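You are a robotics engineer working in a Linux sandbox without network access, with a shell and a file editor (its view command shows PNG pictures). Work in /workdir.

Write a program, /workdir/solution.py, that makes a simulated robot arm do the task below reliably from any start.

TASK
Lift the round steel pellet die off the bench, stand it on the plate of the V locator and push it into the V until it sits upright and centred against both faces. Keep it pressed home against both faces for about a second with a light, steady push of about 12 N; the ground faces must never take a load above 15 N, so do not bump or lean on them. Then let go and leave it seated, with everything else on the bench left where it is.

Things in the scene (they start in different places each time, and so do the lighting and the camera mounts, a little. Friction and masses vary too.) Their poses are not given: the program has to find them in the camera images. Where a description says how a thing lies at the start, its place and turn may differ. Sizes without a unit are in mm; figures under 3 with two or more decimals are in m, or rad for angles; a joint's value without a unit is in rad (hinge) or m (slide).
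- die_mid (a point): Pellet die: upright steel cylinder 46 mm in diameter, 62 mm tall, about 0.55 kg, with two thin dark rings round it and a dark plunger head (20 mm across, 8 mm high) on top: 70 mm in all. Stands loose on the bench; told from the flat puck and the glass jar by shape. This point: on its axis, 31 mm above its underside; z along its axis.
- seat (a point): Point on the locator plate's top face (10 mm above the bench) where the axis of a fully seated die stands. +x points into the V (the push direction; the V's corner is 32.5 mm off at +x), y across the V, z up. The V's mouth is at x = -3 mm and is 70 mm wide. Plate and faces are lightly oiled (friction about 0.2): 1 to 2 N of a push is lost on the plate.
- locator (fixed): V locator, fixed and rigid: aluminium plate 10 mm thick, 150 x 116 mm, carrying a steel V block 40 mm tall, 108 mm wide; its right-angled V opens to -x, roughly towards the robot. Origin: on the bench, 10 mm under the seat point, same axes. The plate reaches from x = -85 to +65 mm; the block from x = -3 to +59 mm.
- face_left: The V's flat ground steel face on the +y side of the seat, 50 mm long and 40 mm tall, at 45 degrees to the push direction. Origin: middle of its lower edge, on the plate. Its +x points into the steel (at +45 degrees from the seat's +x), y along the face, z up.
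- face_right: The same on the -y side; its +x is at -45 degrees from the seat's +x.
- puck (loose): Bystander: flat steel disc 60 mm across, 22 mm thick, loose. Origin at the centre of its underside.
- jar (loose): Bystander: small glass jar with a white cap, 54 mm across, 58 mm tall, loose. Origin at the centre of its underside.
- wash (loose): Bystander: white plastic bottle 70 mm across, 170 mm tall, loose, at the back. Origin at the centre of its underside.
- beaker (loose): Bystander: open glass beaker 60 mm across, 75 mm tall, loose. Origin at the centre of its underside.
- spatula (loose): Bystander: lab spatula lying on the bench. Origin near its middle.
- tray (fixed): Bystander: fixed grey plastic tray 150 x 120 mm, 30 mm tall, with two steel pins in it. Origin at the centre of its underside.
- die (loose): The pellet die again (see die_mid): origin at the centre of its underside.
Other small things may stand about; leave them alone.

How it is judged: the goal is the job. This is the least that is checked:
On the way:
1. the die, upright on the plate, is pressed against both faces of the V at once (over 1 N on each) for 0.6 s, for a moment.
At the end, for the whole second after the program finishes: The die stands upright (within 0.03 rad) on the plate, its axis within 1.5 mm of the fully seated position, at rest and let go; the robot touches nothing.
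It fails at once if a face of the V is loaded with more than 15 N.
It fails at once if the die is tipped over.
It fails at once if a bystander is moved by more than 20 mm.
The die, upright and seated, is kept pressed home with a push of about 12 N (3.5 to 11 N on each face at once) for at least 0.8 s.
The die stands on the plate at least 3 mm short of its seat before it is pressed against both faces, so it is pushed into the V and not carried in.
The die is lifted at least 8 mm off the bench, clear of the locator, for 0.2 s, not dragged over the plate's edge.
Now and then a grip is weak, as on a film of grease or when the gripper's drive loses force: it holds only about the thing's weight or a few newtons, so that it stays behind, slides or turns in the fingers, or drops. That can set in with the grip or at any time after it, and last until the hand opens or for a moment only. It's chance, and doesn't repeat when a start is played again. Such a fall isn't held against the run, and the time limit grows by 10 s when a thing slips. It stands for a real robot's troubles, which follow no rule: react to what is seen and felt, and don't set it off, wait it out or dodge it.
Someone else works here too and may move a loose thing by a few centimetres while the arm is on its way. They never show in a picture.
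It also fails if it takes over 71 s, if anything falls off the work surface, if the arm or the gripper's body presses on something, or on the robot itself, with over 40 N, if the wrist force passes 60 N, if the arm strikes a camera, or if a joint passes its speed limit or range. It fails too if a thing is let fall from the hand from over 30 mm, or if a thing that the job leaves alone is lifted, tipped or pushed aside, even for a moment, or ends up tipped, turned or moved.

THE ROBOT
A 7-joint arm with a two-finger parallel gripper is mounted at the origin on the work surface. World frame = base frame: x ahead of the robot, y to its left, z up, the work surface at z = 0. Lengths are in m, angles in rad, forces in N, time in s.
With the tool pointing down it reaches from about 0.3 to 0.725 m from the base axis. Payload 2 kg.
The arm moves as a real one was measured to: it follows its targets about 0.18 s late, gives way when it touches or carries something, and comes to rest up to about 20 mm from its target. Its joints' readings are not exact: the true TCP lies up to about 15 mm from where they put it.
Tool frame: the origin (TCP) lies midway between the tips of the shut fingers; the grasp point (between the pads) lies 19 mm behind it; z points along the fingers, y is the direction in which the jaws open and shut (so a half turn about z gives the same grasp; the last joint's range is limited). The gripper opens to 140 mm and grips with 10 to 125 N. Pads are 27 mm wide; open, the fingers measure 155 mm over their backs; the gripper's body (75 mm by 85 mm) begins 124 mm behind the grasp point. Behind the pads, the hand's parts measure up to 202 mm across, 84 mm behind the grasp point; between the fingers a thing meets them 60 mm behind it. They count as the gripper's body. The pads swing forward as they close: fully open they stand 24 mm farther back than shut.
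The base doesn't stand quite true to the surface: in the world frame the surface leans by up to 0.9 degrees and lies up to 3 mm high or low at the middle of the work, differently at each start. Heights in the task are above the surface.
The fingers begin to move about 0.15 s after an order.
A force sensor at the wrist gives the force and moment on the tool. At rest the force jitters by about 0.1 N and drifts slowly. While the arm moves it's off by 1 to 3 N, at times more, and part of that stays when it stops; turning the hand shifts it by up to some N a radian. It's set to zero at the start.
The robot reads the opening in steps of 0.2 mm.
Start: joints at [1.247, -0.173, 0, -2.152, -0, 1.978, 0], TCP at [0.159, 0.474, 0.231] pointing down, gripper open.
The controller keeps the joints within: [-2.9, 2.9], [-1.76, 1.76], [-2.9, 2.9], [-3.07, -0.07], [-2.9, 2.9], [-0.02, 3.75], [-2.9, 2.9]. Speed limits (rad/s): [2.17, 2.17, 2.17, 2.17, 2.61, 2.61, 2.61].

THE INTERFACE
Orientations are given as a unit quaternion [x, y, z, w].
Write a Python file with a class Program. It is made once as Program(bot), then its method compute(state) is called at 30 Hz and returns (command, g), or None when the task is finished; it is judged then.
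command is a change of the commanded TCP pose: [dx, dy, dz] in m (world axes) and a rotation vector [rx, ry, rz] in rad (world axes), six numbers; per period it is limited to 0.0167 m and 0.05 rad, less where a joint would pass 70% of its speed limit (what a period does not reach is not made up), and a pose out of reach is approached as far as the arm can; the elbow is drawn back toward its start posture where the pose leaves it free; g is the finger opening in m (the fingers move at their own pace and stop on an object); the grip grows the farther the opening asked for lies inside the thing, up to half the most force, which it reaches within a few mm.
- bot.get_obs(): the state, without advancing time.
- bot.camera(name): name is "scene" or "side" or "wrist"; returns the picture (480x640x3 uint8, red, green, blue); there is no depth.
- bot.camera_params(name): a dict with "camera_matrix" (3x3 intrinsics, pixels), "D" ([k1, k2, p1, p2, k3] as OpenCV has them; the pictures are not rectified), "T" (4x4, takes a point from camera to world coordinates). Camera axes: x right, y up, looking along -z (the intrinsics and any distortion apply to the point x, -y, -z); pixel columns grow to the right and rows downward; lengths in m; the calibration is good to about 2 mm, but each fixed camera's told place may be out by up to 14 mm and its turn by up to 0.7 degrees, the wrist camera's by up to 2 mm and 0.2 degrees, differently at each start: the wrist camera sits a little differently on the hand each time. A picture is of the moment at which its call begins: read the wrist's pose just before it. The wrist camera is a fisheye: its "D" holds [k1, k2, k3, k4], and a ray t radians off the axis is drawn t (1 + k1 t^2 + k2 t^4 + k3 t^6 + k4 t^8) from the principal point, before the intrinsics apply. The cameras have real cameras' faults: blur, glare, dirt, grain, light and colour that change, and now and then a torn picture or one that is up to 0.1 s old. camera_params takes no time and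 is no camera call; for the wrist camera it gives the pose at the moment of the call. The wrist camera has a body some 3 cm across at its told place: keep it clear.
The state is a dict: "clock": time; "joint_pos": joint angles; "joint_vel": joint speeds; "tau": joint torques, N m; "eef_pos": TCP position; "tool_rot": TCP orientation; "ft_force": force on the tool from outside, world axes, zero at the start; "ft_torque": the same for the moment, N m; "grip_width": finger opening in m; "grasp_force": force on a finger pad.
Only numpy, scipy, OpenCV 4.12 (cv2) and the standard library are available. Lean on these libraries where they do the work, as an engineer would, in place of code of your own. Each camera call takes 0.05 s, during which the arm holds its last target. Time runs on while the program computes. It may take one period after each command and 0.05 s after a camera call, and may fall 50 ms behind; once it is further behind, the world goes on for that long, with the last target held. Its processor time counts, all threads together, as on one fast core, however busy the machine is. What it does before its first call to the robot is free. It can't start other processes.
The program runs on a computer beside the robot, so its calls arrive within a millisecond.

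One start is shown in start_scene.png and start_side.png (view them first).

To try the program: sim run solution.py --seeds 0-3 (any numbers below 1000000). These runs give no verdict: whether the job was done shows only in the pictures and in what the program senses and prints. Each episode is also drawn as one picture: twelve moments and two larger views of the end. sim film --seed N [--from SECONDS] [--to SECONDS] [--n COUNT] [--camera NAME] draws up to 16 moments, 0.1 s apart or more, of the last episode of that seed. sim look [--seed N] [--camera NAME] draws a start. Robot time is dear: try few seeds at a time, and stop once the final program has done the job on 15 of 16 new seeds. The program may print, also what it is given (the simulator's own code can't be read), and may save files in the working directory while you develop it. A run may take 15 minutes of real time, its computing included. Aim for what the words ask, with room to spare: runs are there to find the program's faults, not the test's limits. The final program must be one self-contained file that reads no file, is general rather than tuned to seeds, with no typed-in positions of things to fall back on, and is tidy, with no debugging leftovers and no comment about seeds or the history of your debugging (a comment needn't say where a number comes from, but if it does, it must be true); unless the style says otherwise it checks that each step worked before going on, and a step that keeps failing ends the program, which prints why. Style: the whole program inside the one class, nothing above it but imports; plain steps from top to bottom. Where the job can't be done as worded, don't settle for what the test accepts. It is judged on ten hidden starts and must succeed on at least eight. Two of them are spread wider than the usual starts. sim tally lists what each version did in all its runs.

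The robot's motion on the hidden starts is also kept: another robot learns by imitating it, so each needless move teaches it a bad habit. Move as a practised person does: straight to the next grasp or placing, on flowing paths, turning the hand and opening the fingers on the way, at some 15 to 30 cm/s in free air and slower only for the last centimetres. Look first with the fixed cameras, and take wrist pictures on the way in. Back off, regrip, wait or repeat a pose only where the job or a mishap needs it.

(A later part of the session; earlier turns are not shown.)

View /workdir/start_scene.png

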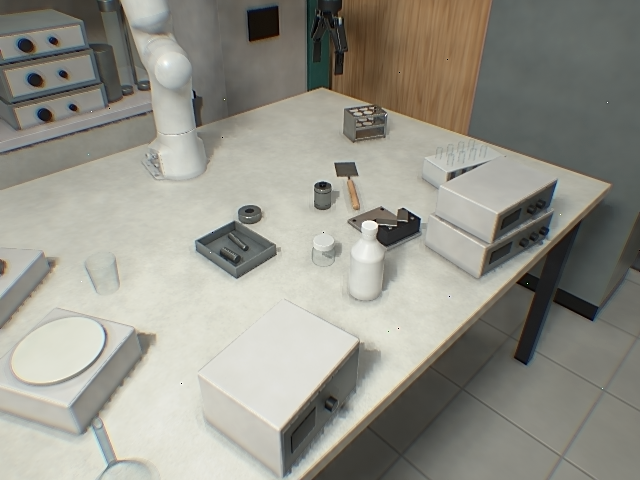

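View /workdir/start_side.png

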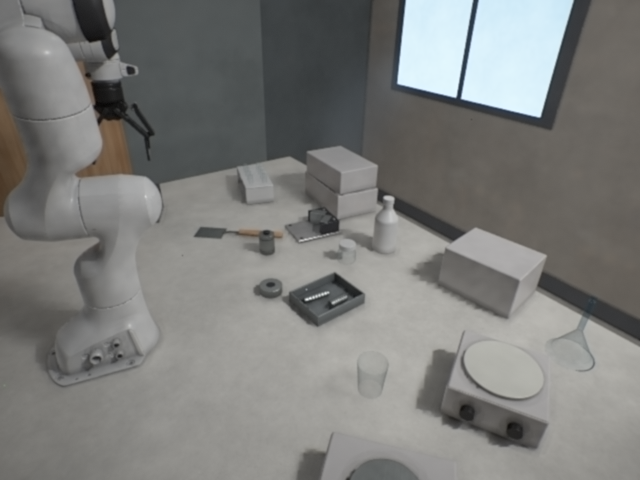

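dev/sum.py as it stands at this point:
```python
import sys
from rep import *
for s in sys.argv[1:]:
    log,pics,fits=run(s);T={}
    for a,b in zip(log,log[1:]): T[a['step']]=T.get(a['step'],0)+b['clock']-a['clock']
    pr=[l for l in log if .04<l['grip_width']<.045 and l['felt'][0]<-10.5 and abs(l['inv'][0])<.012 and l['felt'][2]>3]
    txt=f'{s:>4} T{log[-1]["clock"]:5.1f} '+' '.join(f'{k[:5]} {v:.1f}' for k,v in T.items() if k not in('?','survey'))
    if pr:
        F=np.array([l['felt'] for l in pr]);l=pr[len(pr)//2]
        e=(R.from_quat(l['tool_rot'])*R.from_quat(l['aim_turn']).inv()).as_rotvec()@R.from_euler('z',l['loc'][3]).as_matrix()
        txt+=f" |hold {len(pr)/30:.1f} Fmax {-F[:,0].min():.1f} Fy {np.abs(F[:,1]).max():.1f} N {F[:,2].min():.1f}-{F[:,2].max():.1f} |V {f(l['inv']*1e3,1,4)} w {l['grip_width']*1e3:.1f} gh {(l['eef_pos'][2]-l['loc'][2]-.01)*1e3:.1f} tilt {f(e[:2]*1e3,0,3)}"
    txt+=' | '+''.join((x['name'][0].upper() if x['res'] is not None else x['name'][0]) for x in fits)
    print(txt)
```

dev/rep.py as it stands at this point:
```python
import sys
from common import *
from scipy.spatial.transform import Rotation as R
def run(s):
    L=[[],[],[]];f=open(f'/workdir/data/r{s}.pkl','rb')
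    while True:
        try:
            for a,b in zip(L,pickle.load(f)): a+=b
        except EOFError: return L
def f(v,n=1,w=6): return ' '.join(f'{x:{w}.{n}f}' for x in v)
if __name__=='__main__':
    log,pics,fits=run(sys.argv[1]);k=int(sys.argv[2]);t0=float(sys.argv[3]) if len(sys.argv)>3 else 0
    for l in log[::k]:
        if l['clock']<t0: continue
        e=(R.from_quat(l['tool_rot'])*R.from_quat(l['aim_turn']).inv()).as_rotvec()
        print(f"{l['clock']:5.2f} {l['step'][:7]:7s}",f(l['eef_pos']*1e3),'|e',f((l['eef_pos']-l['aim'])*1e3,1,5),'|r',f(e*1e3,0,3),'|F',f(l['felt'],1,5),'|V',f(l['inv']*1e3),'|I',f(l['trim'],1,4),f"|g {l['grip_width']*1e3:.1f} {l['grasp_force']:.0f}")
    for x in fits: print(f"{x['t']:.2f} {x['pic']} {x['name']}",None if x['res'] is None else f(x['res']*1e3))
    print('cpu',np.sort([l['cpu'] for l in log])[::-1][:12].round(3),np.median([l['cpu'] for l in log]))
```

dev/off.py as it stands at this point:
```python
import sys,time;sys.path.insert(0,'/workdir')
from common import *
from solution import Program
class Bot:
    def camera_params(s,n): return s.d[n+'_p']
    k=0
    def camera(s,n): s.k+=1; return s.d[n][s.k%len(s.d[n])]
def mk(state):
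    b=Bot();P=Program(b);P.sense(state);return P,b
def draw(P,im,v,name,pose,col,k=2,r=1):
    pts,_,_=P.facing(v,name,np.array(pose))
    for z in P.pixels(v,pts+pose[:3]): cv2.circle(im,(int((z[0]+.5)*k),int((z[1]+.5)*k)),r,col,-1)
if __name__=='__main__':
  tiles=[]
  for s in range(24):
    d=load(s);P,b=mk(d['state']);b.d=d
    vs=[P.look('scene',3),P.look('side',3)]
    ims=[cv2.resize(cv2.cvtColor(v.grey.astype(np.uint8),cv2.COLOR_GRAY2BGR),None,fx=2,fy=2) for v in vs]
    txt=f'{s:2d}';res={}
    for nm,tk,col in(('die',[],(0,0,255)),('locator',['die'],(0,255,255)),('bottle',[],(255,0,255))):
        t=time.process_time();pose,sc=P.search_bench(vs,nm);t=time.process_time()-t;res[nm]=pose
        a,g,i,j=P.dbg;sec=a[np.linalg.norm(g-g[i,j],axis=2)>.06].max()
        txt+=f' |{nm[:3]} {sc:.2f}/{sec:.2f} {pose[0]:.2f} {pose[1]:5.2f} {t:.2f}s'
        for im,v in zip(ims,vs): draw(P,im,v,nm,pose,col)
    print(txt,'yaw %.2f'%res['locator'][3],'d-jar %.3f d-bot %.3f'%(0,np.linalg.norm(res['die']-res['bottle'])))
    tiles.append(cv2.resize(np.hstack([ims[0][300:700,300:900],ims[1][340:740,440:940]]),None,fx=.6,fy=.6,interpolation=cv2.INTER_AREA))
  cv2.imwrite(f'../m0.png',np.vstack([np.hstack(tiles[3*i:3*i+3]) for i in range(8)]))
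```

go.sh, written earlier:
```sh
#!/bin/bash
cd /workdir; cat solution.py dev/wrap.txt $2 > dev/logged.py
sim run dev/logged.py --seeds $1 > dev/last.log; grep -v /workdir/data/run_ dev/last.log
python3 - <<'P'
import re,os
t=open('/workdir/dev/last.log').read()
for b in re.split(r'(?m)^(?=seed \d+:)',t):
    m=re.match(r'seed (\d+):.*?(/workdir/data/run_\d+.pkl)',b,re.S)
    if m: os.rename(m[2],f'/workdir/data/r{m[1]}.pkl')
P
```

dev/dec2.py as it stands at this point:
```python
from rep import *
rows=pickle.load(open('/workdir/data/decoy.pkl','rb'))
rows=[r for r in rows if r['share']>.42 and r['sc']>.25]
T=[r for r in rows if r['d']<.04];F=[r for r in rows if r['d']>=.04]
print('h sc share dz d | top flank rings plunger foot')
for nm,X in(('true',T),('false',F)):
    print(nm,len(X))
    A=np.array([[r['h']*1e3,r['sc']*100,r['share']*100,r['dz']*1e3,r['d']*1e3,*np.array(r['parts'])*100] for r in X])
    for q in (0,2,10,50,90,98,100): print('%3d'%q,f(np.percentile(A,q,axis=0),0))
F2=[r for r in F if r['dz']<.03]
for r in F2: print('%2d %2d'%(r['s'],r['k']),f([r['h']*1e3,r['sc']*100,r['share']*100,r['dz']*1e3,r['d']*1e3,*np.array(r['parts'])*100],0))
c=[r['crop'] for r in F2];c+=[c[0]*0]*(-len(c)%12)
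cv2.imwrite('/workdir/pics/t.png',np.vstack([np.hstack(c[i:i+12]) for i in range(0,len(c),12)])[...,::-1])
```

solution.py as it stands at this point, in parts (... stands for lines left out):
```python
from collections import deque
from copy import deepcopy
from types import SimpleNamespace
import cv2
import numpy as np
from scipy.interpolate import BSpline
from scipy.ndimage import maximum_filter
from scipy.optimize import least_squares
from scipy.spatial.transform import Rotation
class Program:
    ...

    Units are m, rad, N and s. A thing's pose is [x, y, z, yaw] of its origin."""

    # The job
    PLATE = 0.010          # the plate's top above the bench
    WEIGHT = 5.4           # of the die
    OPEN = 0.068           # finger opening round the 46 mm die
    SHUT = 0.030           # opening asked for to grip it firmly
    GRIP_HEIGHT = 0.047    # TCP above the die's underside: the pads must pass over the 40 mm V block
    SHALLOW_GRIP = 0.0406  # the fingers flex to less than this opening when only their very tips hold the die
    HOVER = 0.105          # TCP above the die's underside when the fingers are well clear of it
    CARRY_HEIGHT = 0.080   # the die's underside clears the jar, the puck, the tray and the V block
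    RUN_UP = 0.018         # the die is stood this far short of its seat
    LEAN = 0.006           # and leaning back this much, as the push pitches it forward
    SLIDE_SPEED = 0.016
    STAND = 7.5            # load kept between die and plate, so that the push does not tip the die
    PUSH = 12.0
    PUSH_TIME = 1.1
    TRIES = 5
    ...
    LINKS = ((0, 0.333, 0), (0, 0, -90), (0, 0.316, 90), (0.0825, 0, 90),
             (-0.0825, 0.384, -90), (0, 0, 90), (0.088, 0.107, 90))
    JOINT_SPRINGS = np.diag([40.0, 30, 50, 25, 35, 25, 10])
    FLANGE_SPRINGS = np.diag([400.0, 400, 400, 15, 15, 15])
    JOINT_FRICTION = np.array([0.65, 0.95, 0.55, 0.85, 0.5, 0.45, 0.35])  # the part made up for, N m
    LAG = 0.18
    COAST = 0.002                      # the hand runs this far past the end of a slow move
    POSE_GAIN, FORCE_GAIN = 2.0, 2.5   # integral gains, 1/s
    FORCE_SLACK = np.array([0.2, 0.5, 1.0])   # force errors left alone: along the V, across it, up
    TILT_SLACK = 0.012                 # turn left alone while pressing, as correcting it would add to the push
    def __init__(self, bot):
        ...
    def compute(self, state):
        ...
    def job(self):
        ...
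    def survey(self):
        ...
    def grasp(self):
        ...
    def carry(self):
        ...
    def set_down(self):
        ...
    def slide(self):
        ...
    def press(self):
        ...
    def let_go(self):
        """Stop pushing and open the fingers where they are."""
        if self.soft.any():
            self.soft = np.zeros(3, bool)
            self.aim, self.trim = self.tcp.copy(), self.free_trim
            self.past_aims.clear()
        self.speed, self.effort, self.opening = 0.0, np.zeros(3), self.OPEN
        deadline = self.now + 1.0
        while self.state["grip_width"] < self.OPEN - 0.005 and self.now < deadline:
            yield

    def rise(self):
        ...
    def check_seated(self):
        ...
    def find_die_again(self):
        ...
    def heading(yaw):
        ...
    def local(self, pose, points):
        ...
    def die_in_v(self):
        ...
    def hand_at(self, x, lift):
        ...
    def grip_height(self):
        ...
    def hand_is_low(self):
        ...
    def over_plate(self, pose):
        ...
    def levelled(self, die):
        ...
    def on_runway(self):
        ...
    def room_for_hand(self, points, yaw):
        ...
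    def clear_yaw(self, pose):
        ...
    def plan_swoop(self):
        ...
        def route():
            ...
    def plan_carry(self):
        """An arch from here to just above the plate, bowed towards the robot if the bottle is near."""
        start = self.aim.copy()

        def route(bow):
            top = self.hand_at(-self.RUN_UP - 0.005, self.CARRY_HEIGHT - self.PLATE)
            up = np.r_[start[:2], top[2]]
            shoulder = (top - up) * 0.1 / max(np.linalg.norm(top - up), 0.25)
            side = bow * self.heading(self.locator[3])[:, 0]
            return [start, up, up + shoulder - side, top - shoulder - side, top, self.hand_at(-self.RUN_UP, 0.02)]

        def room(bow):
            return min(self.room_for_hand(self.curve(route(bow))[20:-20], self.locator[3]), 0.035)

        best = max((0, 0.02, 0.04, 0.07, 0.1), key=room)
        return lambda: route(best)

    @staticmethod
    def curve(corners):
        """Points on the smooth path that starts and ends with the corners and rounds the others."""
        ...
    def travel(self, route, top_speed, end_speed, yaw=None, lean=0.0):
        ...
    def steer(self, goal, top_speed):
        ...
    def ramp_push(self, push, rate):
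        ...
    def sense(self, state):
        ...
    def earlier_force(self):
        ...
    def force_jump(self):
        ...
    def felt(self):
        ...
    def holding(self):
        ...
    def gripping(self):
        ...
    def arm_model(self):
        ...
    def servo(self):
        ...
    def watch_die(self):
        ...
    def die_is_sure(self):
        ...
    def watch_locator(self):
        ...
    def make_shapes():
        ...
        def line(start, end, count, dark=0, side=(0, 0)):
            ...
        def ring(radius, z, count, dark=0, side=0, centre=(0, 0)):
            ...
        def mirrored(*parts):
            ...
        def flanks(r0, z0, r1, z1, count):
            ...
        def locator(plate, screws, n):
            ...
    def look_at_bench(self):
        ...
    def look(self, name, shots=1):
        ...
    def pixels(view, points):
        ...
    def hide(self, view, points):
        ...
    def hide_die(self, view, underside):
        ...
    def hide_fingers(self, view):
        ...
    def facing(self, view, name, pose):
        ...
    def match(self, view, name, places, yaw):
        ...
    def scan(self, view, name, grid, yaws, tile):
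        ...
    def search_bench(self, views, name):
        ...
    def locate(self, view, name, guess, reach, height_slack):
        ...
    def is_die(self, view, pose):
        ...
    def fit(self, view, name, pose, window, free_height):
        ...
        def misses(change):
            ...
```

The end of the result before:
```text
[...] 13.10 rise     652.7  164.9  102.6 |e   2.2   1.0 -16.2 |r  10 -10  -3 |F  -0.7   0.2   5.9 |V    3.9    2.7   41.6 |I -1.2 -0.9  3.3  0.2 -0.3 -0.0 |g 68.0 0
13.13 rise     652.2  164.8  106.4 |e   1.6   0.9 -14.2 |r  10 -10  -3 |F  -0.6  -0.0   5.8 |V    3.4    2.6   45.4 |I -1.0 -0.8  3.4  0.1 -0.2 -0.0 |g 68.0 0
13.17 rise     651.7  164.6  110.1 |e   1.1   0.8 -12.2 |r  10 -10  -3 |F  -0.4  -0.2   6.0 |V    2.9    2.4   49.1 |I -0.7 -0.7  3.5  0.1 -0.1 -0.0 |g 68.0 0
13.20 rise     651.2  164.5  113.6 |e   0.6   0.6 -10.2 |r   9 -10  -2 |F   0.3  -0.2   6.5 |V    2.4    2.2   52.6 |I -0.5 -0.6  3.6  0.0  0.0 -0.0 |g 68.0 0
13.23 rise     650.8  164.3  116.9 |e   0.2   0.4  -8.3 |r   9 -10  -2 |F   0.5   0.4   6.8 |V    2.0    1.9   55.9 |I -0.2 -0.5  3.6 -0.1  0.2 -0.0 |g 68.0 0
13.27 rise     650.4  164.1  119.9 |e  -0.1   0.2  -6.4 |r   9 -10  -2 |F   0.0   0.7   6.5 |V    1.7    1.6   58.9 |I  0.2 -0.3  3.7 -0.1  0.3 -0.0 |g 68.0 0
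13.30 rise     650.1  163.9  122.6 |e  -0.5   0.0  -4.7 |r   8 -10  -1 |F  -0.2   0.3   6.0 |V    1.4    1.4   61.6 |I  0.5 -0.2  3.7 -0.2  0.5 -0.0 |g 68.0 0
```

```bash
cd /workdir; python3 - <<'P'
s=open('solution.py').read()
def rep(a,b):
    global s
    assert s.count(a)==1,a
    s=s.replace(a,b)
rep('''    SHUT = 0.030 ''','''    RELEASE = 0.080        # wider on letting go, as the rising hand sways and must not brush the die
    SHUT = 0.030 ''')
rep('''0.0, np.zeros(3), self.OPEN
''','''0.0, np.zeros(3), self.RELEASE
''')
rep('''        while self.state["grip_width"] < self.OPEN - 0.005 and self.now < deadline:
            yield
''','''        while self.state["grip_width"] < self.OPEN - 0.005 and self.now < deadline:
            yield
        self.forces.extend([self.forces[-1]] * self.forces.maxlen)   # forget the forces felt while holding
''')
open('solution.py','w').write(s)
P
cd dev; inj(){ (cat inject.txt; echo "CASE=$2") > case.txt; ./go.sh $1 dev/case.txt; python3 sum.py $1; }
inj 19 "('carry',0.55,9,0.0465)"; inj 20 "('carry',0.8,0.12,0.0458)"; inj 21 "('press',0.9,0.25,0.046)"
```

```text
seed 19: ran (11.15 s, 0.18 s of it while the program computed)
  peaks (forces smoothed over 0.04 s; joint_speed as a share of its limit): {'wrist_N': 7.71, 'joint_speed': 0.25}
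  printed:
    inject ('carry', 0.55, 9, 0.0465) 5.73
    Try 1: the die slipped out of the fingers
    Stopped: no upright die to be seen
seed 19 drawn, picture: /workdir/pics/film_45_19.png
1 run
  19 T  9.8 grasp 4.6 carry 1.1 let_g 0.3 find_ 3.3 | DDDddDDDDDDDLLLddddd
seed 20: ran (11.12 s, 0.19 s of it while the program computed)
  peaks (forces smoothed over 0.04 s; joint_speed as a share of its limit): {'wrist_N': 8.21, 'joint_speed': 0.22}; upsets: ['die was moved 26 mm at 2.4 s']
  printed:
    inject ('carry', 0.8, 0.12, 0.0458) 5.79
    Try 1: the die slipped out of the fingers
    Stopped: no upright die to be seen
seed 20 drawn, picture: /workdir/pics/film_46_20.png
1 run
  20 T  9.8 grasp 4.4 carry 1.2 let_g 0.3 find_ 3.4 | DDDDdDDDDDDDLLLddddd
seed 21: ran (17.57 s, 0.17 s of it while the program computed)
  peaks (forces smoothed over 0.04 s; joint_speed as a share of its limit): {'wrist_N': 11.95, 'joint_speed': 0.28}
  printed:
    inject ('press', 0.9, 0.25, 0.046) 9.78
    Try 1: the fingers slid on the die
    seat [-0.4  1.3]
    Done: the die is seated.
seed 21 drawn, picture: /workdir/pics/film_47_21.png
1 run
  21 T 16.2 grasp 5.1 carry 2.3 set_d 0.8 slide 1.9 press 4.1 let_g 0.5 find_ 0.1 rise 0.9 |hold 1.7 Fmax 11.9 Fy 0.8 N 6.2-8.7 |V  2.3  2.0 10.2 w 41.5 gh 49.1 tilt   3   8 | DDDDdDDDDDDDLLLLLLLLDLD
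```

```bash
cd /workdir/dev; python3 - <<'P'
from rep import *
rows=[]
for s in (19,20):
    log,pics,fits=run(s)
    w=[p for p in pics if p['name']=='wrist' and p['state']['clock']>5.3]
    ims=[cv2.cvtColor(p['im'],cv2.COLOR_RGB2BGR) for p in w[:6]]
    for im,p in zip(ims,w): cv2.putText(im,'%.2f'%p['state']['clock'],(10,30),0,1,(0,255,255),2)
    rows+=[np.hstack(ims[:3]),np.hstack(ims[3:6])]
cv2.imwrite('/workdir/pics/t.png',cv2.resize(np.vstack(rows),None,fx=.75,fy=.75,interpolation=cv2.INTER_AREA))
P
python3 rep.py 19 1 5.6 2>&1| head -24 | cut -c1-35,70-95,150-;python3 rep.py 20 1 5.7 2>&1| head -20 | cut -c1-35,70-95,150-
```

View /workdir/pics/t.png

```text
 5.62 carry    551.9  -56.7   72.0 4 |F  -0.3   0.0  -3.5 |V |g 41.5 64
 5.65 carry    552.0  -56.8   77.3 4 |F  -0.4  -0.3  -3.4 |V |g 41.5 64
 5.73 carry    552.0  -58.7   93.4 4 |F   0.3   0.2  -2.4 |V |g 41.5 64
 5.77 carry    551.8  -60.2  100.5 3 |F   0.8  -0.0  -1.4 |V |g 41.5 64
 5.80 carry    551.5  -62.1  107.4 1 |F   0.4  -0.2   0.0 |V |g 41.5 64
 5.83 carry    550.8  -64.6  113.8 1 |F  -0.0   1.4   0.4 |V |g 41.5 64
 5.87 carry    549.5  -68.1  119.8 2 |F  -1.0   2.7   0.3 |V |g 41.5 64
 5.90 carry    548.4  -72.8  125.3 2 |F  -2.2   3.2   1.6 |V |g 43.9 27
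 5.98 carry    546.4  -90.2  137.1 3 |F  -1.4   2.1   4.5 |V |g 46.5 0
 6.02 carry    545.3  -98.2  141.2 5 |F   0.0   0.3   5.8 |V |g 46.5 0
 6.05 carry    543.9 -105.7  144.6 7 |F   0.4  -1.1   5.3 |V |g 46.5 0
 6.08 carry    542.0 -112.9  147.3 8 |F   0.2  -1.1   5.1 |V |g 46.5 0
 6.12 carry    539.8 -120.3  149.2 8 |F   0.5  -0.4   4.4 |V |g 46.5 0
 6.15 carry    537.0 -127.9  150.4 9 |F   0.4  -0.7   4.3 |V |g 44.1 0
 6.23 let_go   529.1 -145.7  150.8 0 |F  -0.1  -1.1   4.9 |V |g 30.3 0
 6.27 let_go   525.9 -151.8  150.2 1 |F  -0.3  -1.8   4.6 |V |g 30.1 0
 6.30 let_go   523.0 -157.0  149.5 2 |F  -0.4  -2.4   4.3 |V |g 29.9 0
 6.33 let_go   520.2 -161.4  148.4 2 |F  -0.1  -2.1   5.7 |V |g 29.9 0
 6.37 let_go   517.0 -165.1  146.6 1 |F   0.9  -1.7   6.7 |V |g 29.9 0
 6.40 let_go   513.3 -168.2  144.2 1 |F   1.3  -2.0   6.1 |V |g 32.4 0
 6.43 let_go   509.5 -170.5  141.5 1 |F   0.6  -2.2   5.4 |V |g 40.0 0
 6.47 let_go   506.0 -172.1  138.8 0 |F   0.2  -1.7   5.1 |V |g 48.3 0
 6.50 let_go   503.0 -173.1  136.4 0 |F   0.4  -1.2   4.7 |V |g 56.6 0
 6.53 find_di  500.6 -173.5  134.3 0 |F  -1.1  -0.5   5.4 |V |g 64.9 0
 5.71 carry    545.6   64.3  126.5 2 |F  -1.2  -2.5   1.0 |V |g 41.3 64
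 5.79 carry    544.3   82.5  135.4 0 |F  -1.0  -1.3   1.3 |V |g 41.3 64
 5.83 carry    543.6   90.6  137.3 1 |F  -0.1   0.4   1.2 |V |g 41.3 64
 5.86 carry    542.7   98.7  138.4 2 |F   0.4   1.8   0.9 |V |g 41.3 64
 5.89 carry    541.6  106.5  138.8 3 |F   0.5   1.3   0.4 |V |g 41.3 64
 5.92 carry    540.3  114.2  138.6 3 |F   0.7  -0.8  -0.4 |V |g 41.3 64
 5.96 carry    538.8  122.2  138.1 2 |F  -0.2  -1.5   0.2 |V |g 43.8 28
 6.04 carry    535.4  142.5  136.7 3 |F  -1.1  -0.3   1.7 |V |g 45.8 1
 6.08 carry    534.9  150.1  136.9 4 |F  -0.9   0.9   3.4 |V |g 45.8 0
 6.11 carry    534.8  157.0  137.8 5 |F  -0.5   2.0   4.3 |V |g 39.8 0
 6.14 let_go   534.8  163.3  139.0 5 |F  -0.2   1.5   5.4 |V |g 32.2 0
 6.17 let_go   534.7  169.4  140.3 4 |F   0.0   0.1   6.7 |V |g 30.3 0
 6.21 let_go   534.6  175.4  141.7 4 |F   0.1  -0.1   6.8 |V |g 30.1 0
 6.24 let_go   534.4  181.4  142.6 3 |F   0.2   0.3   7.5 |V |g 29.9 0
 6.28 let_go   533.9  187.0  142.7 3 |F   0.1   1.3   7.8 |V |g 29.9 0
 6.31 let_go   533.0  191.7  141.8 3 |F  -0.3   1.9   7.5 |V |g 32.4 0
 6.34 let_go   531.8  195.5  140.3 3 |F  -0.6   1.8   7.0 |V |g 40.0 0
 6.38 let_go   530.7  198.2  138.3 4 |F  -0.8   1.9   6.5 |V |g 48.3 0
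 6.41 let_go   529.7  199.8  136.1 4 |F  -0.8   1.8   6.2 |V |g 56.6 0
 6.44 find_di  528.9  200.6  133.9 4 |F  -0.8   1.0   5.6 |V |g 64.9 0
```

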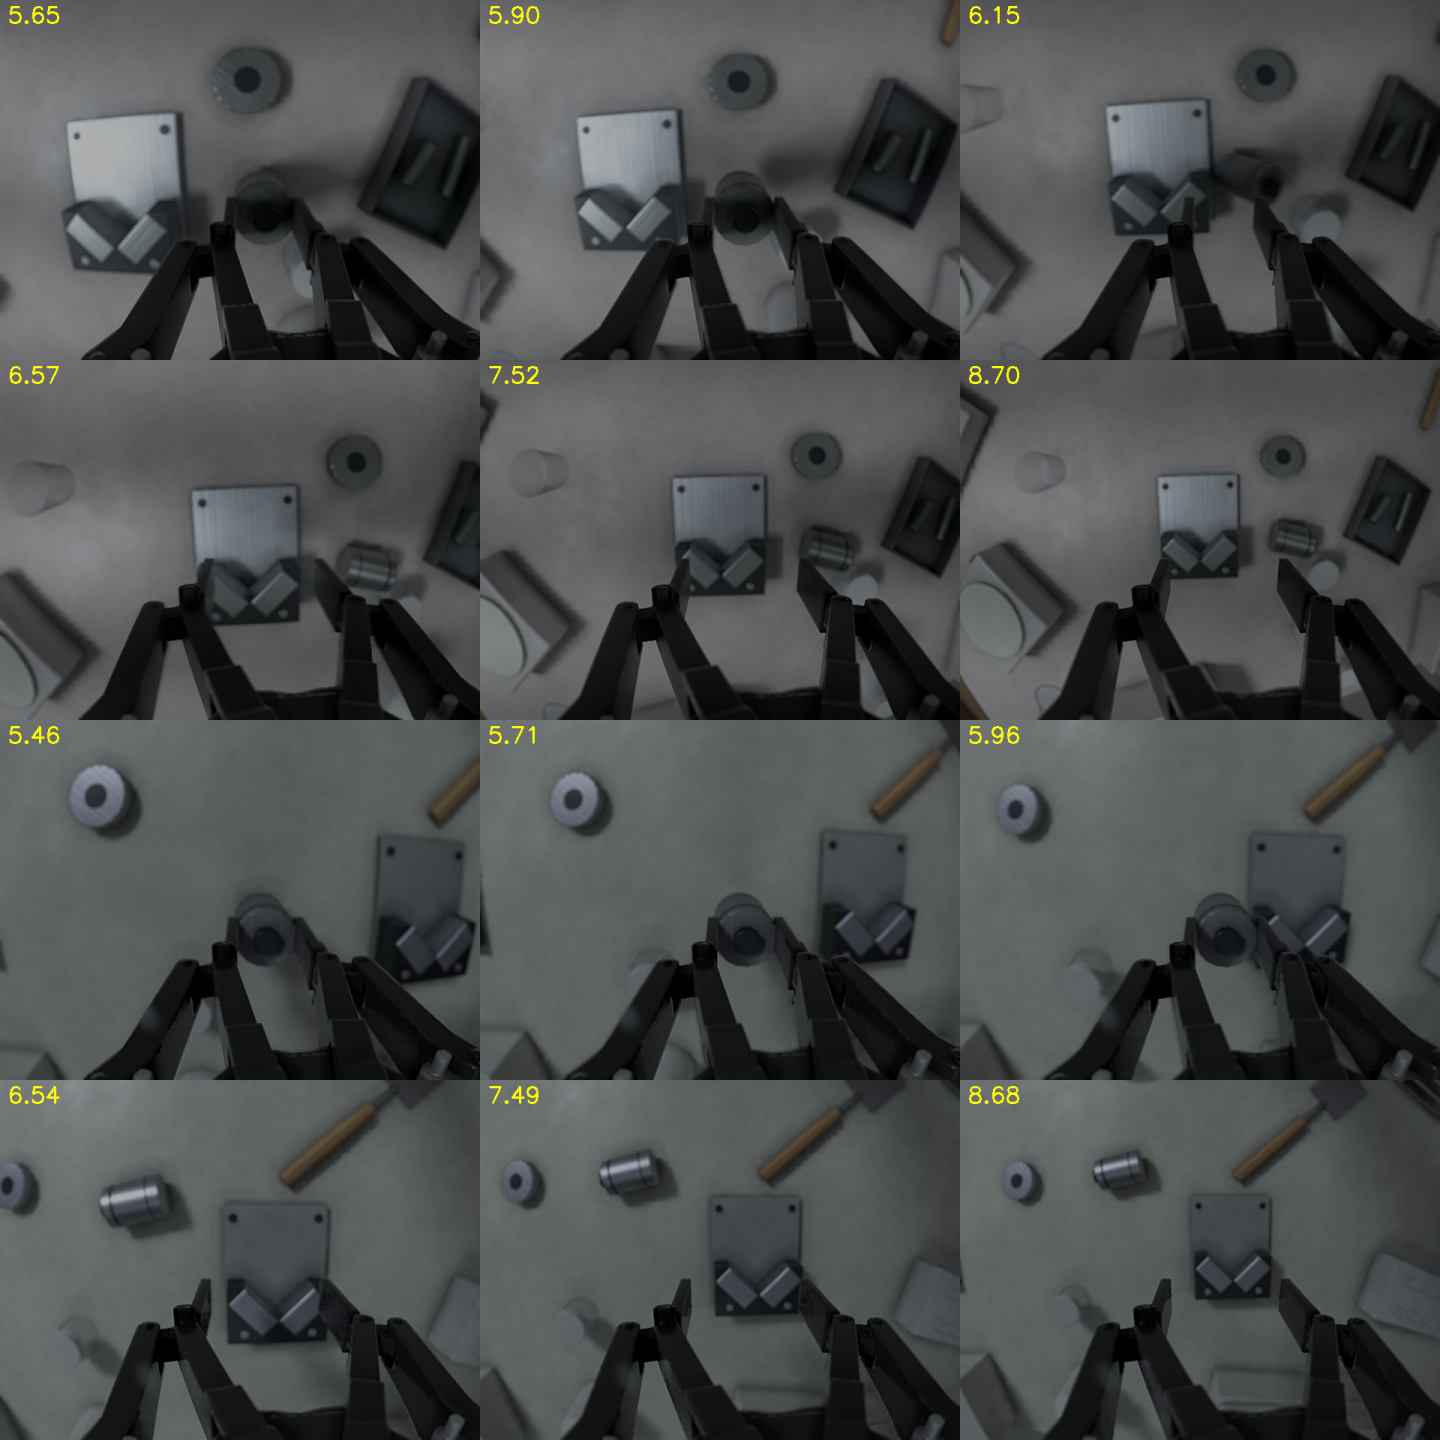

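```bash
cd /workdir; python3 - <<'P'
s=open('solution.py').read()
def rep(a,b):
    global s
    assert s.count(a)==1,a
    s=s.replace(a,b)
rep('''        """An arch from here to just above the plate, bowed towards the robot if the bottle is near."""''','''        """An arch from here to just above the plate. It is bowed round the V block, so that a die that slips
        does not fall on it, and farther if the bottle is near."""''')
rep('self.hand_at(-self.RUN_UP - 0.005, self.CARRY','self.hand_at(-self.RUN_UP - 0.018, self.CARRY')
rep('max((0, 0.02, 0.04, 0.07, 0.1), key=room)','max((0.02, 0.04, 0.07, 0.1), key=room)')
open('solution.py','w').write(s)
P
cd dev; python3 loc.py "{}"; python3 - <<'P'
import sys;sys.path.insert(0,'/workdir')
from rep import *
from off import mk
im=np.full((700,900,3),255,np.uint8);px=lambda p:(int(450-p[1]*1500),int(250-p[0]*1500))
cv2.rectangle(im,px((-.085,.058)),px((.065,-.058)),(150,150,150),1)
cv2.polylines(im,[np.array([px(p) for p in((-.003,.054),(-.003,.035),(.0325,0),(-.003,-.035),(-.003,-.054),(.059,-.054),(.059,.054))])],True,(0,0,0),2)
for s in [2,3,4,6,7,8,9,10,11,14,15,16,17,18,19,20,21]:
    log,pics,fits=run(s);i=next(i for i,l in enumerate(log) if .04<l['grip_width']<.045);l=log[i+1]
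    P,b=mk(l);P.locator=log[-1]['loc'];P.die=P.die_at_survey=l['die'];P.in_hand=np.array([0,0,.05]);P.bottle=np.array([2.,0,0,0])
    c=P.local(P.locator,P.curve(P.plan_carry()()))
    cv2.polylines(im,[np.array([px(p) for p in c])],False,(255,0,0),1,16);cv2.circle(im,px(c[0]),4,(0,0,255),-1)
cv2.circle(im,px((-.018,0)),int(.023*1500),(0,150,0),1)
cv2.imwrite('/workdir/pics/t.png',im[50:550])
P
```

View /workdir/pics/t.png

```text
{}
0 T 14.3 grasp 3.8 carry 2.3 set_d 1.1 slide 1.7 press 2.9 let_g 0.2 rise 0.9 |grasp -1.4 -0.9 47.8 |end  0.2  0.0  9.6 |peak 8.1 held 1.5 tilt 0.009 N 8.1 zmax 91 
1 T 13.4 grasp 3.5 carry 1.9 set_d 0.7 slide 1.7 press 3.0 let_g 0.2 rise 0.9 check 0.0 |grasp -0.8  0.4 49.8 |end  0.1  0.2  9.5 |peak 7.1 held 2.3 tilt 0.008 N 7.3 zmax 91 
2 T 13.6 grasp 3.8 carry 2.0 set_d 0.9 slide 1.4 press 3.0 let_g 0.2 rise 0.9 |grasp -0.3 -0.1 48.4 |end  0.2 -0.0  9.6 |peak 6.8 held 1.9 tilt 0.004 N 7.0 zmax 90 
3 T 13.6 grasp 3.7 carry 1.9 set_d 0.7 slide 1.7 press 3.0 let_g 0.2 rise 0.9 |grasp -0.6 -2.1 48.6 |end  0.2  0.2  9.6 |peak 7.0 held 2.4 tilt 0.010 N 7.2 zmax 86 
4 T 13.8 grasp 3.5 carry 1.6 set_d 0.9 slide 1.4 press 3.8 let_g 0.2 rise 0.9 |grasp  0.7 -0.2 47.2 |end  0.2  0.1  9.6 |peak 7.3 held 3.0 tilt 0.009 N 7.3 zmax 91 
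5 T 14.5 grasp 3.9 carry 2.5 set_d 1.1 slide 1.6 press 2.9 let_g 0.2 rise 0.9 |grasp -0.8  0.0 47.4 |end  0.1  0.0  9.6 |peak 6.2 held 2.2 tilt 0.005 N 8.9 zmax 91 
6 T 16.5 grasp 4.0 carry 2.8 set_d 1.0 slide 1.7 press 4.5 let_g 0.2 rise 0.9 |grasp  0.3 -3.7 46.9 |end  0.3  0.1  9.6 |peak 9.8 held 4.3 tilt 0.009 N 7.5 zmax 89 
7 T 13.5 grasp 3.9 carry 2.2 set_d 0.8 slide 1.3 press 2.7 let_g 0.2 rise 0.9 |grasp  0.4 -2.4 48.8 |end  0.3  0.0  9.6 |peak 8.5 held 1.6 tilt 0.006 N 7.6 zmax 91
```

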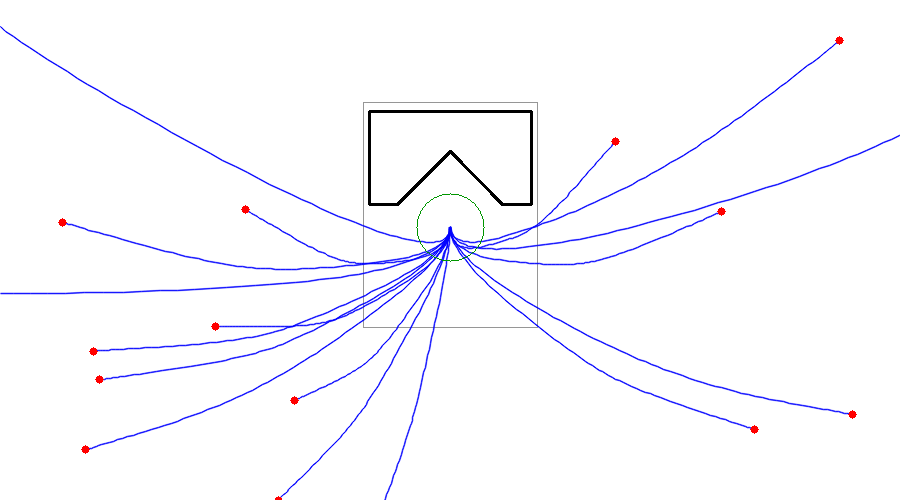

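```bash
cd /workdir; sim run solution.py --seeds 100-103
```

```text
seed 100: ran (15.07 s, 0.25 s of it while the program computed)
  peaks (forces smoothed over 0.04 s; joint_speed as a share of its limit): {'wrist_N': 12.92, 'joint_speed': 0.32}
  printed:
    Done: the die is seated.
seed 101: ran (15.82 s, 0.3 s of it while the program computed)
  peaks (forces smoothed over 0.04 s; joint_speed as a share of its limit): {'wrist_N': 11.88, 'joint_speed': 0.48}
  printed:
    Done: the die is seated.
seed 102: ran (15.17 s, 0.34 s of it while the program computed)
  peaks (forces smoothed over 0.04 s; joint_speed as a share of its limit): {'wrist_N': 13.68, 'joint_speed': 0.22}; upsets: ['die was moved 26 mm at 2.6 s']
  printed:
    Done: the die is seated.
seed 103: ran (17.07 s, 0.19 s of it while the program computed)
  peaks (forces smoothed over 0.04 s; joint_speed as a share of its limit): {'wrist_N': 12.59, 'joint_speed': 0.34}; upsets: ['die was moved 18 mm at 2.0 s']
  printed:
    Try 1: the die slipped out of the fingers
    Done: the die is seated.
seed 100 drawn, picture: /workdir/pics/film_51_100.png
seed 101 drawn, picture: /workdir/pics/film_51_101.png
seed 102 drawn, picture: /workdir/pics/film_51_102.png
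seed 103 drawn, picture: /workdir/pics/film_51_103.png
4 run
```

View /workdir/pics/film_51_103.png

```bash
cd /workdir; sim run solution.py --seeds 104-107
```

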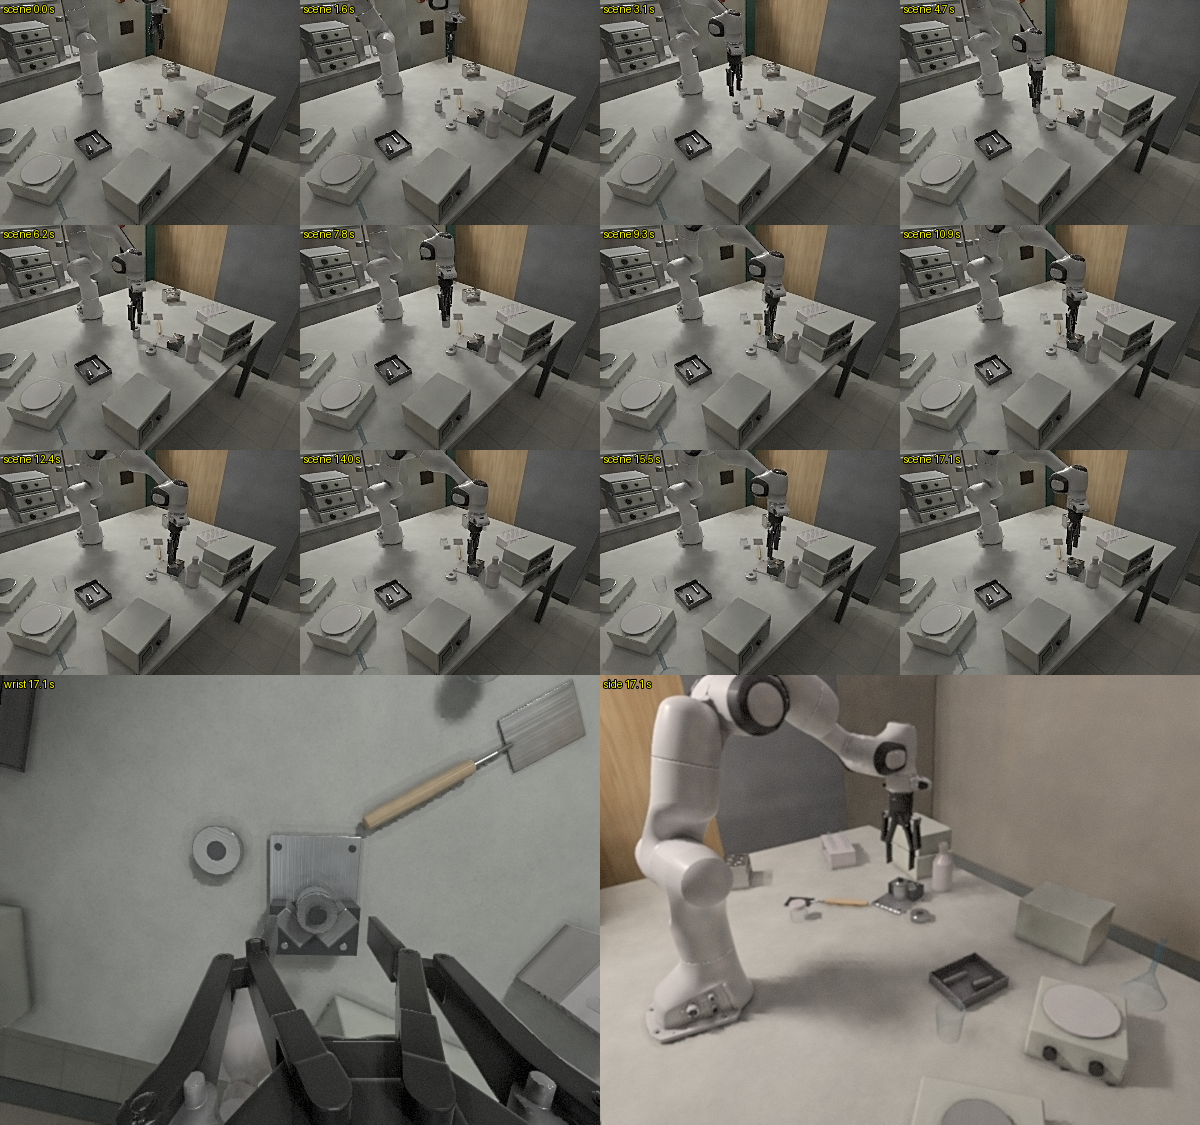

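```text
seed 104: ran (15.37 s, 0.22 s of it while the program computed)
  peaks (forces smoothed over 0.04 s; joint_speed as a share of its limit): {'wrist_N': 12.67, 'joint_speed': 0.3}
  printed:
    Done: the die is seated.
seed 105: ran (16.22 s, 0.17 s of it while the program computed)
  peaks (forces smoothed over 0.04 s; joint_speed as a share of its limit): {'wrist_N': 12.78, 'joint_speed': 0.25}; upsets: ['die was moved 29 mm at 2.8 s']
  printed:
    Done: the die is seated.
seed 106: ran (15.99 s, 0.19 s of it while the program computed)
  peaks (forces smoothed over 0.04 s; joint_speed as a share of its limit): {'wrist_N': 12.37, 'joint_speed': 0.28}
  printed:
    Done: the die is seated.
seed 107: ran (14.97 s, 0.21 s of it while the program computed)
  peaks (forces smoothed over 0.04 s; joint_speed as a share of its limit): {'wrist_N': 12.91, 'joint_speed': 0.22}
  printed:
    Done: the die is seated.
seed 104 drawn, picture: /workdir/pics/film_55_104.png
seed 105 drawn, picture: /workdir/pics/film_55_105.png
seed 106 drawn, picture: /workdir/pics/film_55_106.png
seed 107 drawn, picture: /workdir/pics/film_55_107.png
4 run
```

```bash
cd /workdir; sim run solution.py --seeds 108-111 | grep -v drawn
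```

```bash
cd /workdir; sim run solution.py --seeds 112-115 | grep -v drawn
```

```text
seed 108: ran (13.94 s, 0.19 s of it while the program computed)
  peaks (forces smoothed over 0.04 s; joint_speed as a share of its limit): {'wrist_N': 12.21, 'joint_speed': 0.32}; upsets: ['die was moved 27 mm at 2.0 s']
  printed:
    Try 1: the grip gave way for a time, so the die may have shifted in it
    Done: the die is seated.
seed 109: ran (19.98 s, 0.2 s of it while the program computed)
  peaks (forces smoothed over 0.04 s; joint_speed as a share of its limit): {'wrist_N': 12.6, 'joint_speed': 0.27}
  printed:
    Try 1: the die slipped out of the fingers
    Try 2: the die slipped out of the fingers
    Done: the die is seated.
seed 110: ran (14.65 s, 0.18 s of it while the program computed)
  peaks (forces smoothed over 0.04 s; joint_speed as a share of its limit): {'wrist_N': 12.19, 'joint_speed': 0.22}
  printed:
    Done: the die is seated.
seed 111: ran (15.28 s, 0.2 s of it while the program computed)
  peaks (forces smoothed over 0.04 s; joint_speed as a share of its limit): {'wrist_N': 12.07, 'joint_speed': 0.24}
  printed:
    Done: the die is seated.
4 run
```

```text
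seed 112: ran (15.52 s, 0.19 s of it while the program computed)
  peaks (forces smoothed over 0.04 s; joint_speed as a share of its limit): {'wrist_N': 13.77, 'joint_speed': 0.28}
  printed:
    Try 1: the fingers are too high or too low on the die
    Done: the die is seated.
seed 113: ran (14.96 s, 0.11 s of it while the program computed)
  peaks (forces smoothed over 0.04 s; joint_speed as a share of its limit): {'wrist_N': 14.11, 'joint_speed': 0.29}
  printed:
    Done: the die is seated.
seed 114: ran (14.62 s, 0.13 s of it while the program computed)
  peaks (forces smoothed over 0.04 s; joint_speed as a share of its limit): {'wrist_N': 13.1, 'joint_speed': 0.21}
  printed:
    Done: the die is seated.
seed 115: ran (13.37 s, 0.17 s of it while the program computed)
  peaks (forces smoothed over 0.04 s; joint_speed as a share of its limit): {'wrist_N': 12.53, 'joint_speed': 0.33}
  printed:
    Done: the die is seated.
4 run
```

```bash
cd /workdir; python3 - <<'P'
import cv2,glob,numpy as np
T=[]
for s in range(100,116):
    im=cv2.imread(glob.glob(f'pics/film_*_{s}.png')[0])[675:,:600][150:330,225:405]
    im=cv2.resize(im,(360,360),interpolation=cv2.INTER_CUBIC);im=cv2.normalize(im,None,0,255,cv2.NORM_MINMAX)
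    cv2.putText(im,str(s),(5,25),0,.8,(0,255,255),2);T.append(im)
cv2.imwrite('pics/ends.png',np.vstack([np.hstack(T[i:i+4]) for i in range(0,16,4)]))
P
sim film --seed 109 --from 4 --to 12 --n 16 --camera wrist; sim tally; awk 'length>120' solution.py | wc -l; grep -nE "seed|dbg|debug|open\(|pickle" solution.py; wc -l solution.py
```

View /workdir/pics/ends.png

```text
picture: /workdir/pics/part_0_109.png
versions 1-3: 25 runs
version 4, dev/logged.py: 1 runs, on seeds 5; peak wrist force 25 N, highest fall 19 mm, largest shift of a thing to be left alone 53 mm
version 5, dev/logged.py: 3 runs, on seeds 0-2; peak wrist force 13 N, highest fall 0 mm, largest shift of a thing to be left alone 0 mm
version 6, dev/logged.py: 3 runs, on seeds 2-4; peak wrist force 14 N, highest fall 0 mm, largest shift of a thing to be left alone 0 mm
version 7, dev/logged.py: 6 runs, on seeds 6-11; peak wrist force 13 N, highest fall 0 mm, largest shift of a thing to be left alone 0 mm
version 8, dev/logged.py: 3 runs, on seeds 14-16; peak wrist force 13 N, highest fall 0 mm, largest shift of a thing to be left alone 0 mm
version 9, dev/logged.py: 1 runs, on seeds 15; peak wrist force 12 N, highest fall 1 mm, largest shift of a thing to be left alone 0 mm
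version 10, dev/logged.py: 1 runs, on seeds 17; peak wrist force 12 N, highest fall 34 mm, largest shift of a thing to be left alone 0 mm
version 11, dev/logged.py: 1 runs, on seeds 18; peak wrist force 14 N, highest fall 0 mm, largest shift of a thing to be left alone 0 mm
version 12, dev/logged.py: 1 runs, on seeds 19; peak wrist force 8 N, highest fall 52 mm, largest shift of a thing to be left alone 0 mm
version 13, dev/logged.py: 1 runs, on seeds 20; peak wrist force 8 N, highest fall 16 mm, largest shift of a thing to be left alone 0 mm
version 14, dev/logged.py: 1 runs, on seeds 21; peak wrist force 12 N, highest fall 0 mm, largest shift of a thing to be left alone 0 mm
version 15, solution.py as it stands: 16 runs, on seeds 100-115; peak wrist force 14 N, highest fall 0 mm, largest shift of a thing to be left alone 0 mm
0
739 solution.py
```

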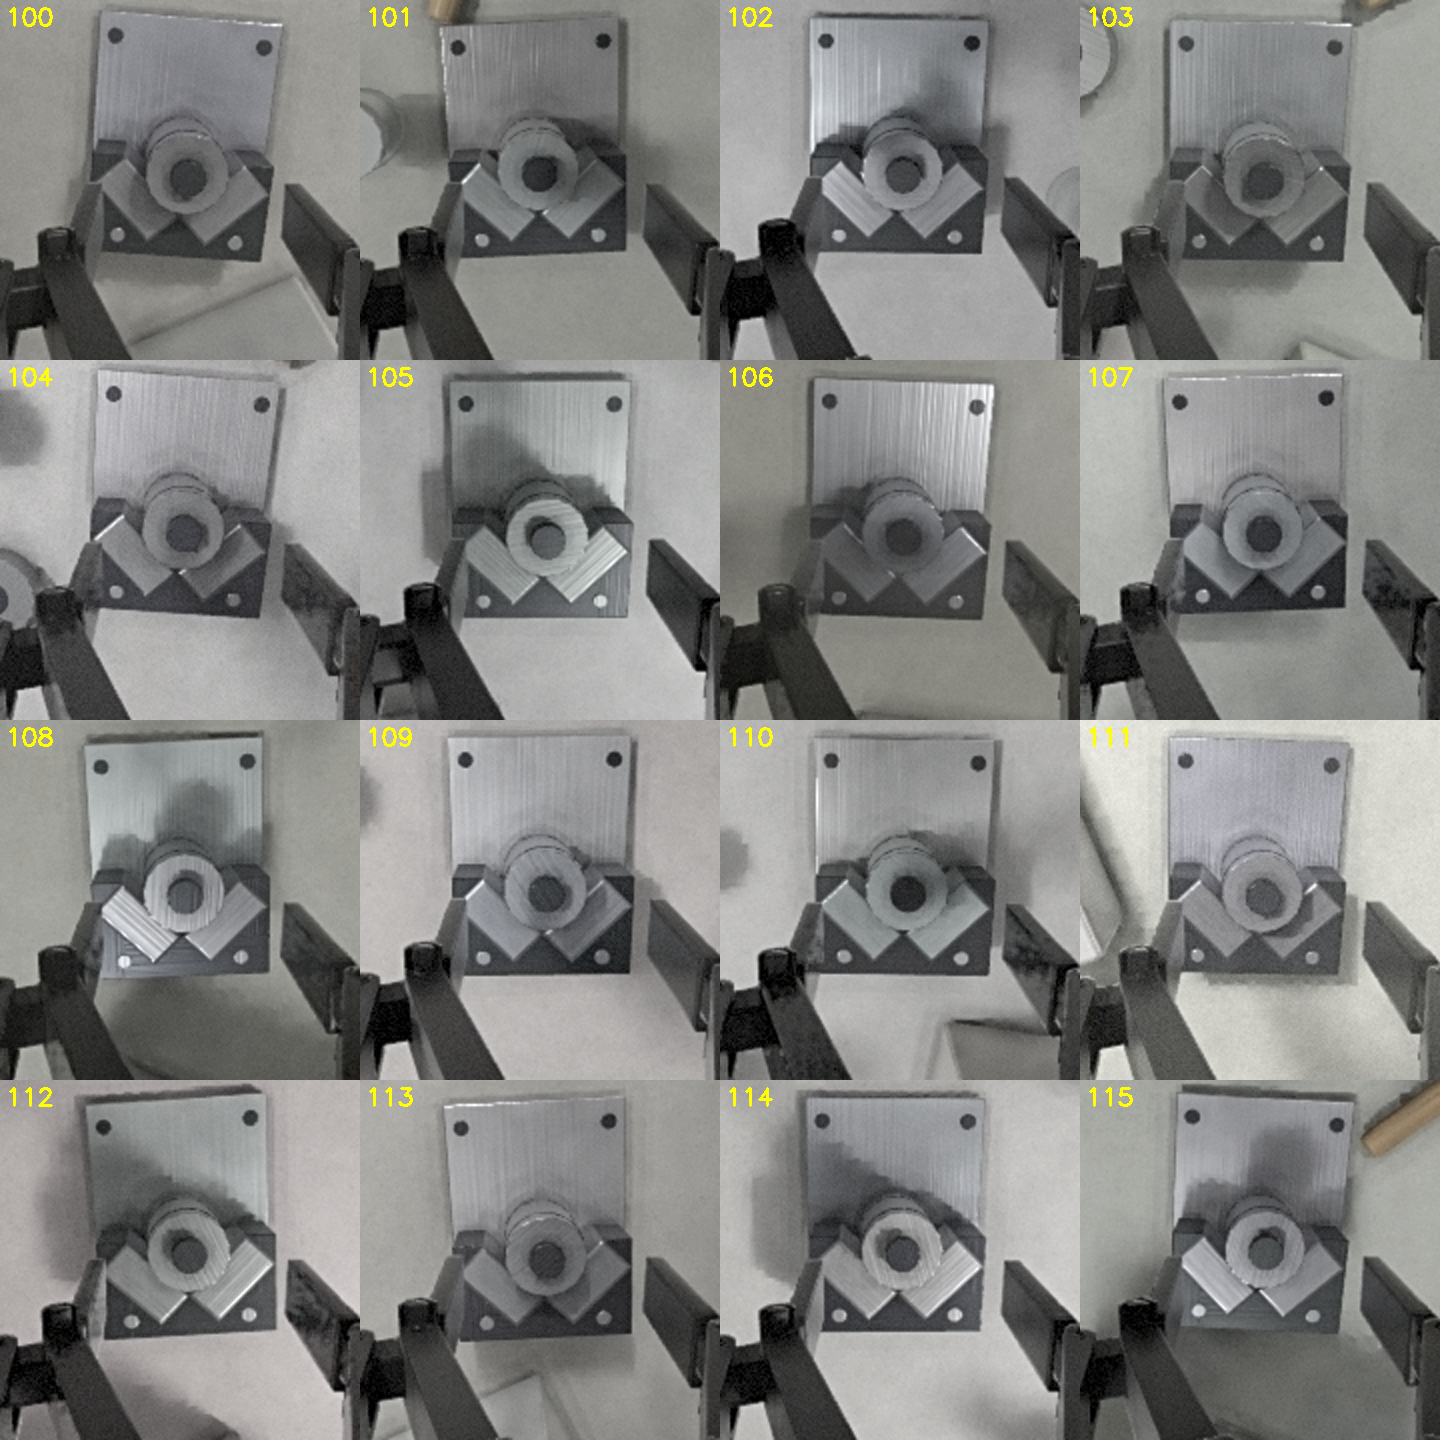

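View /workdir/pics/part_0_109.png

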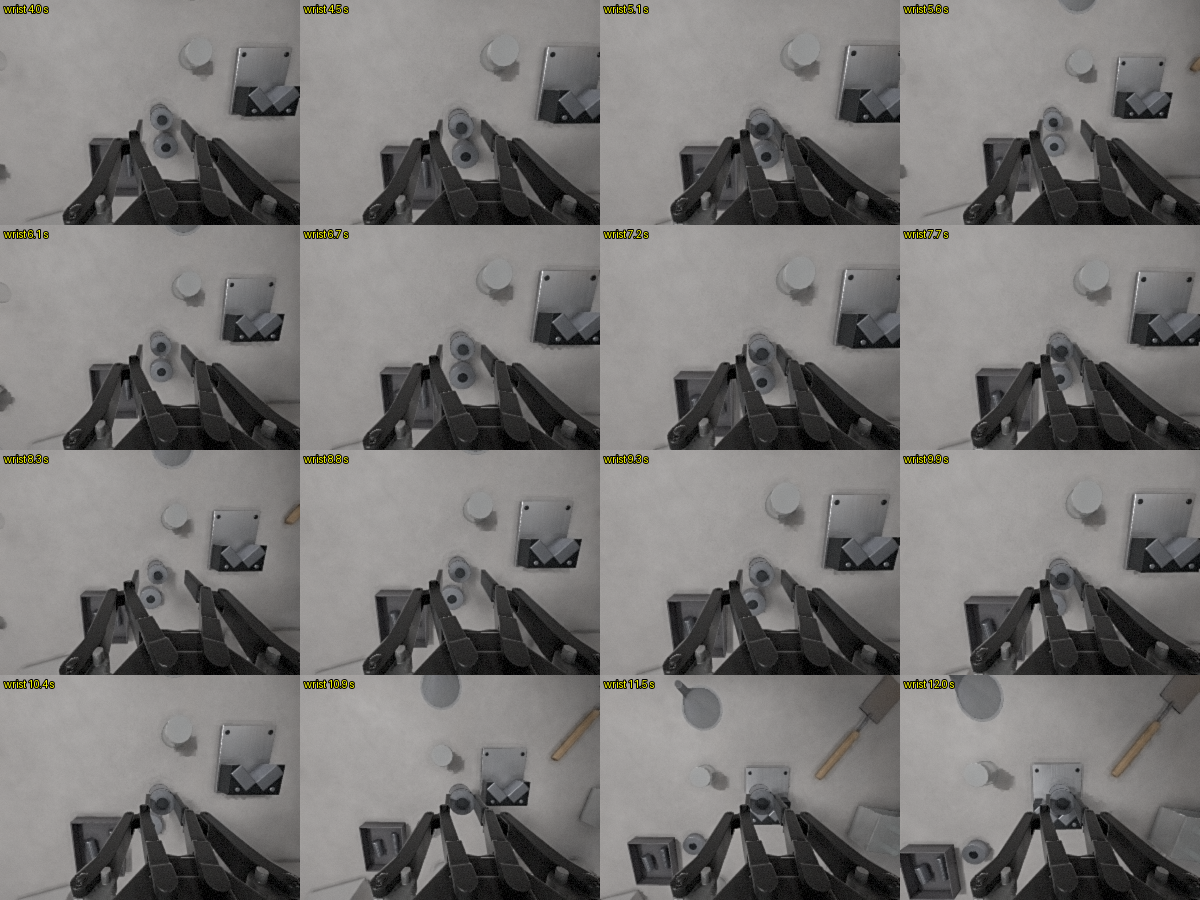

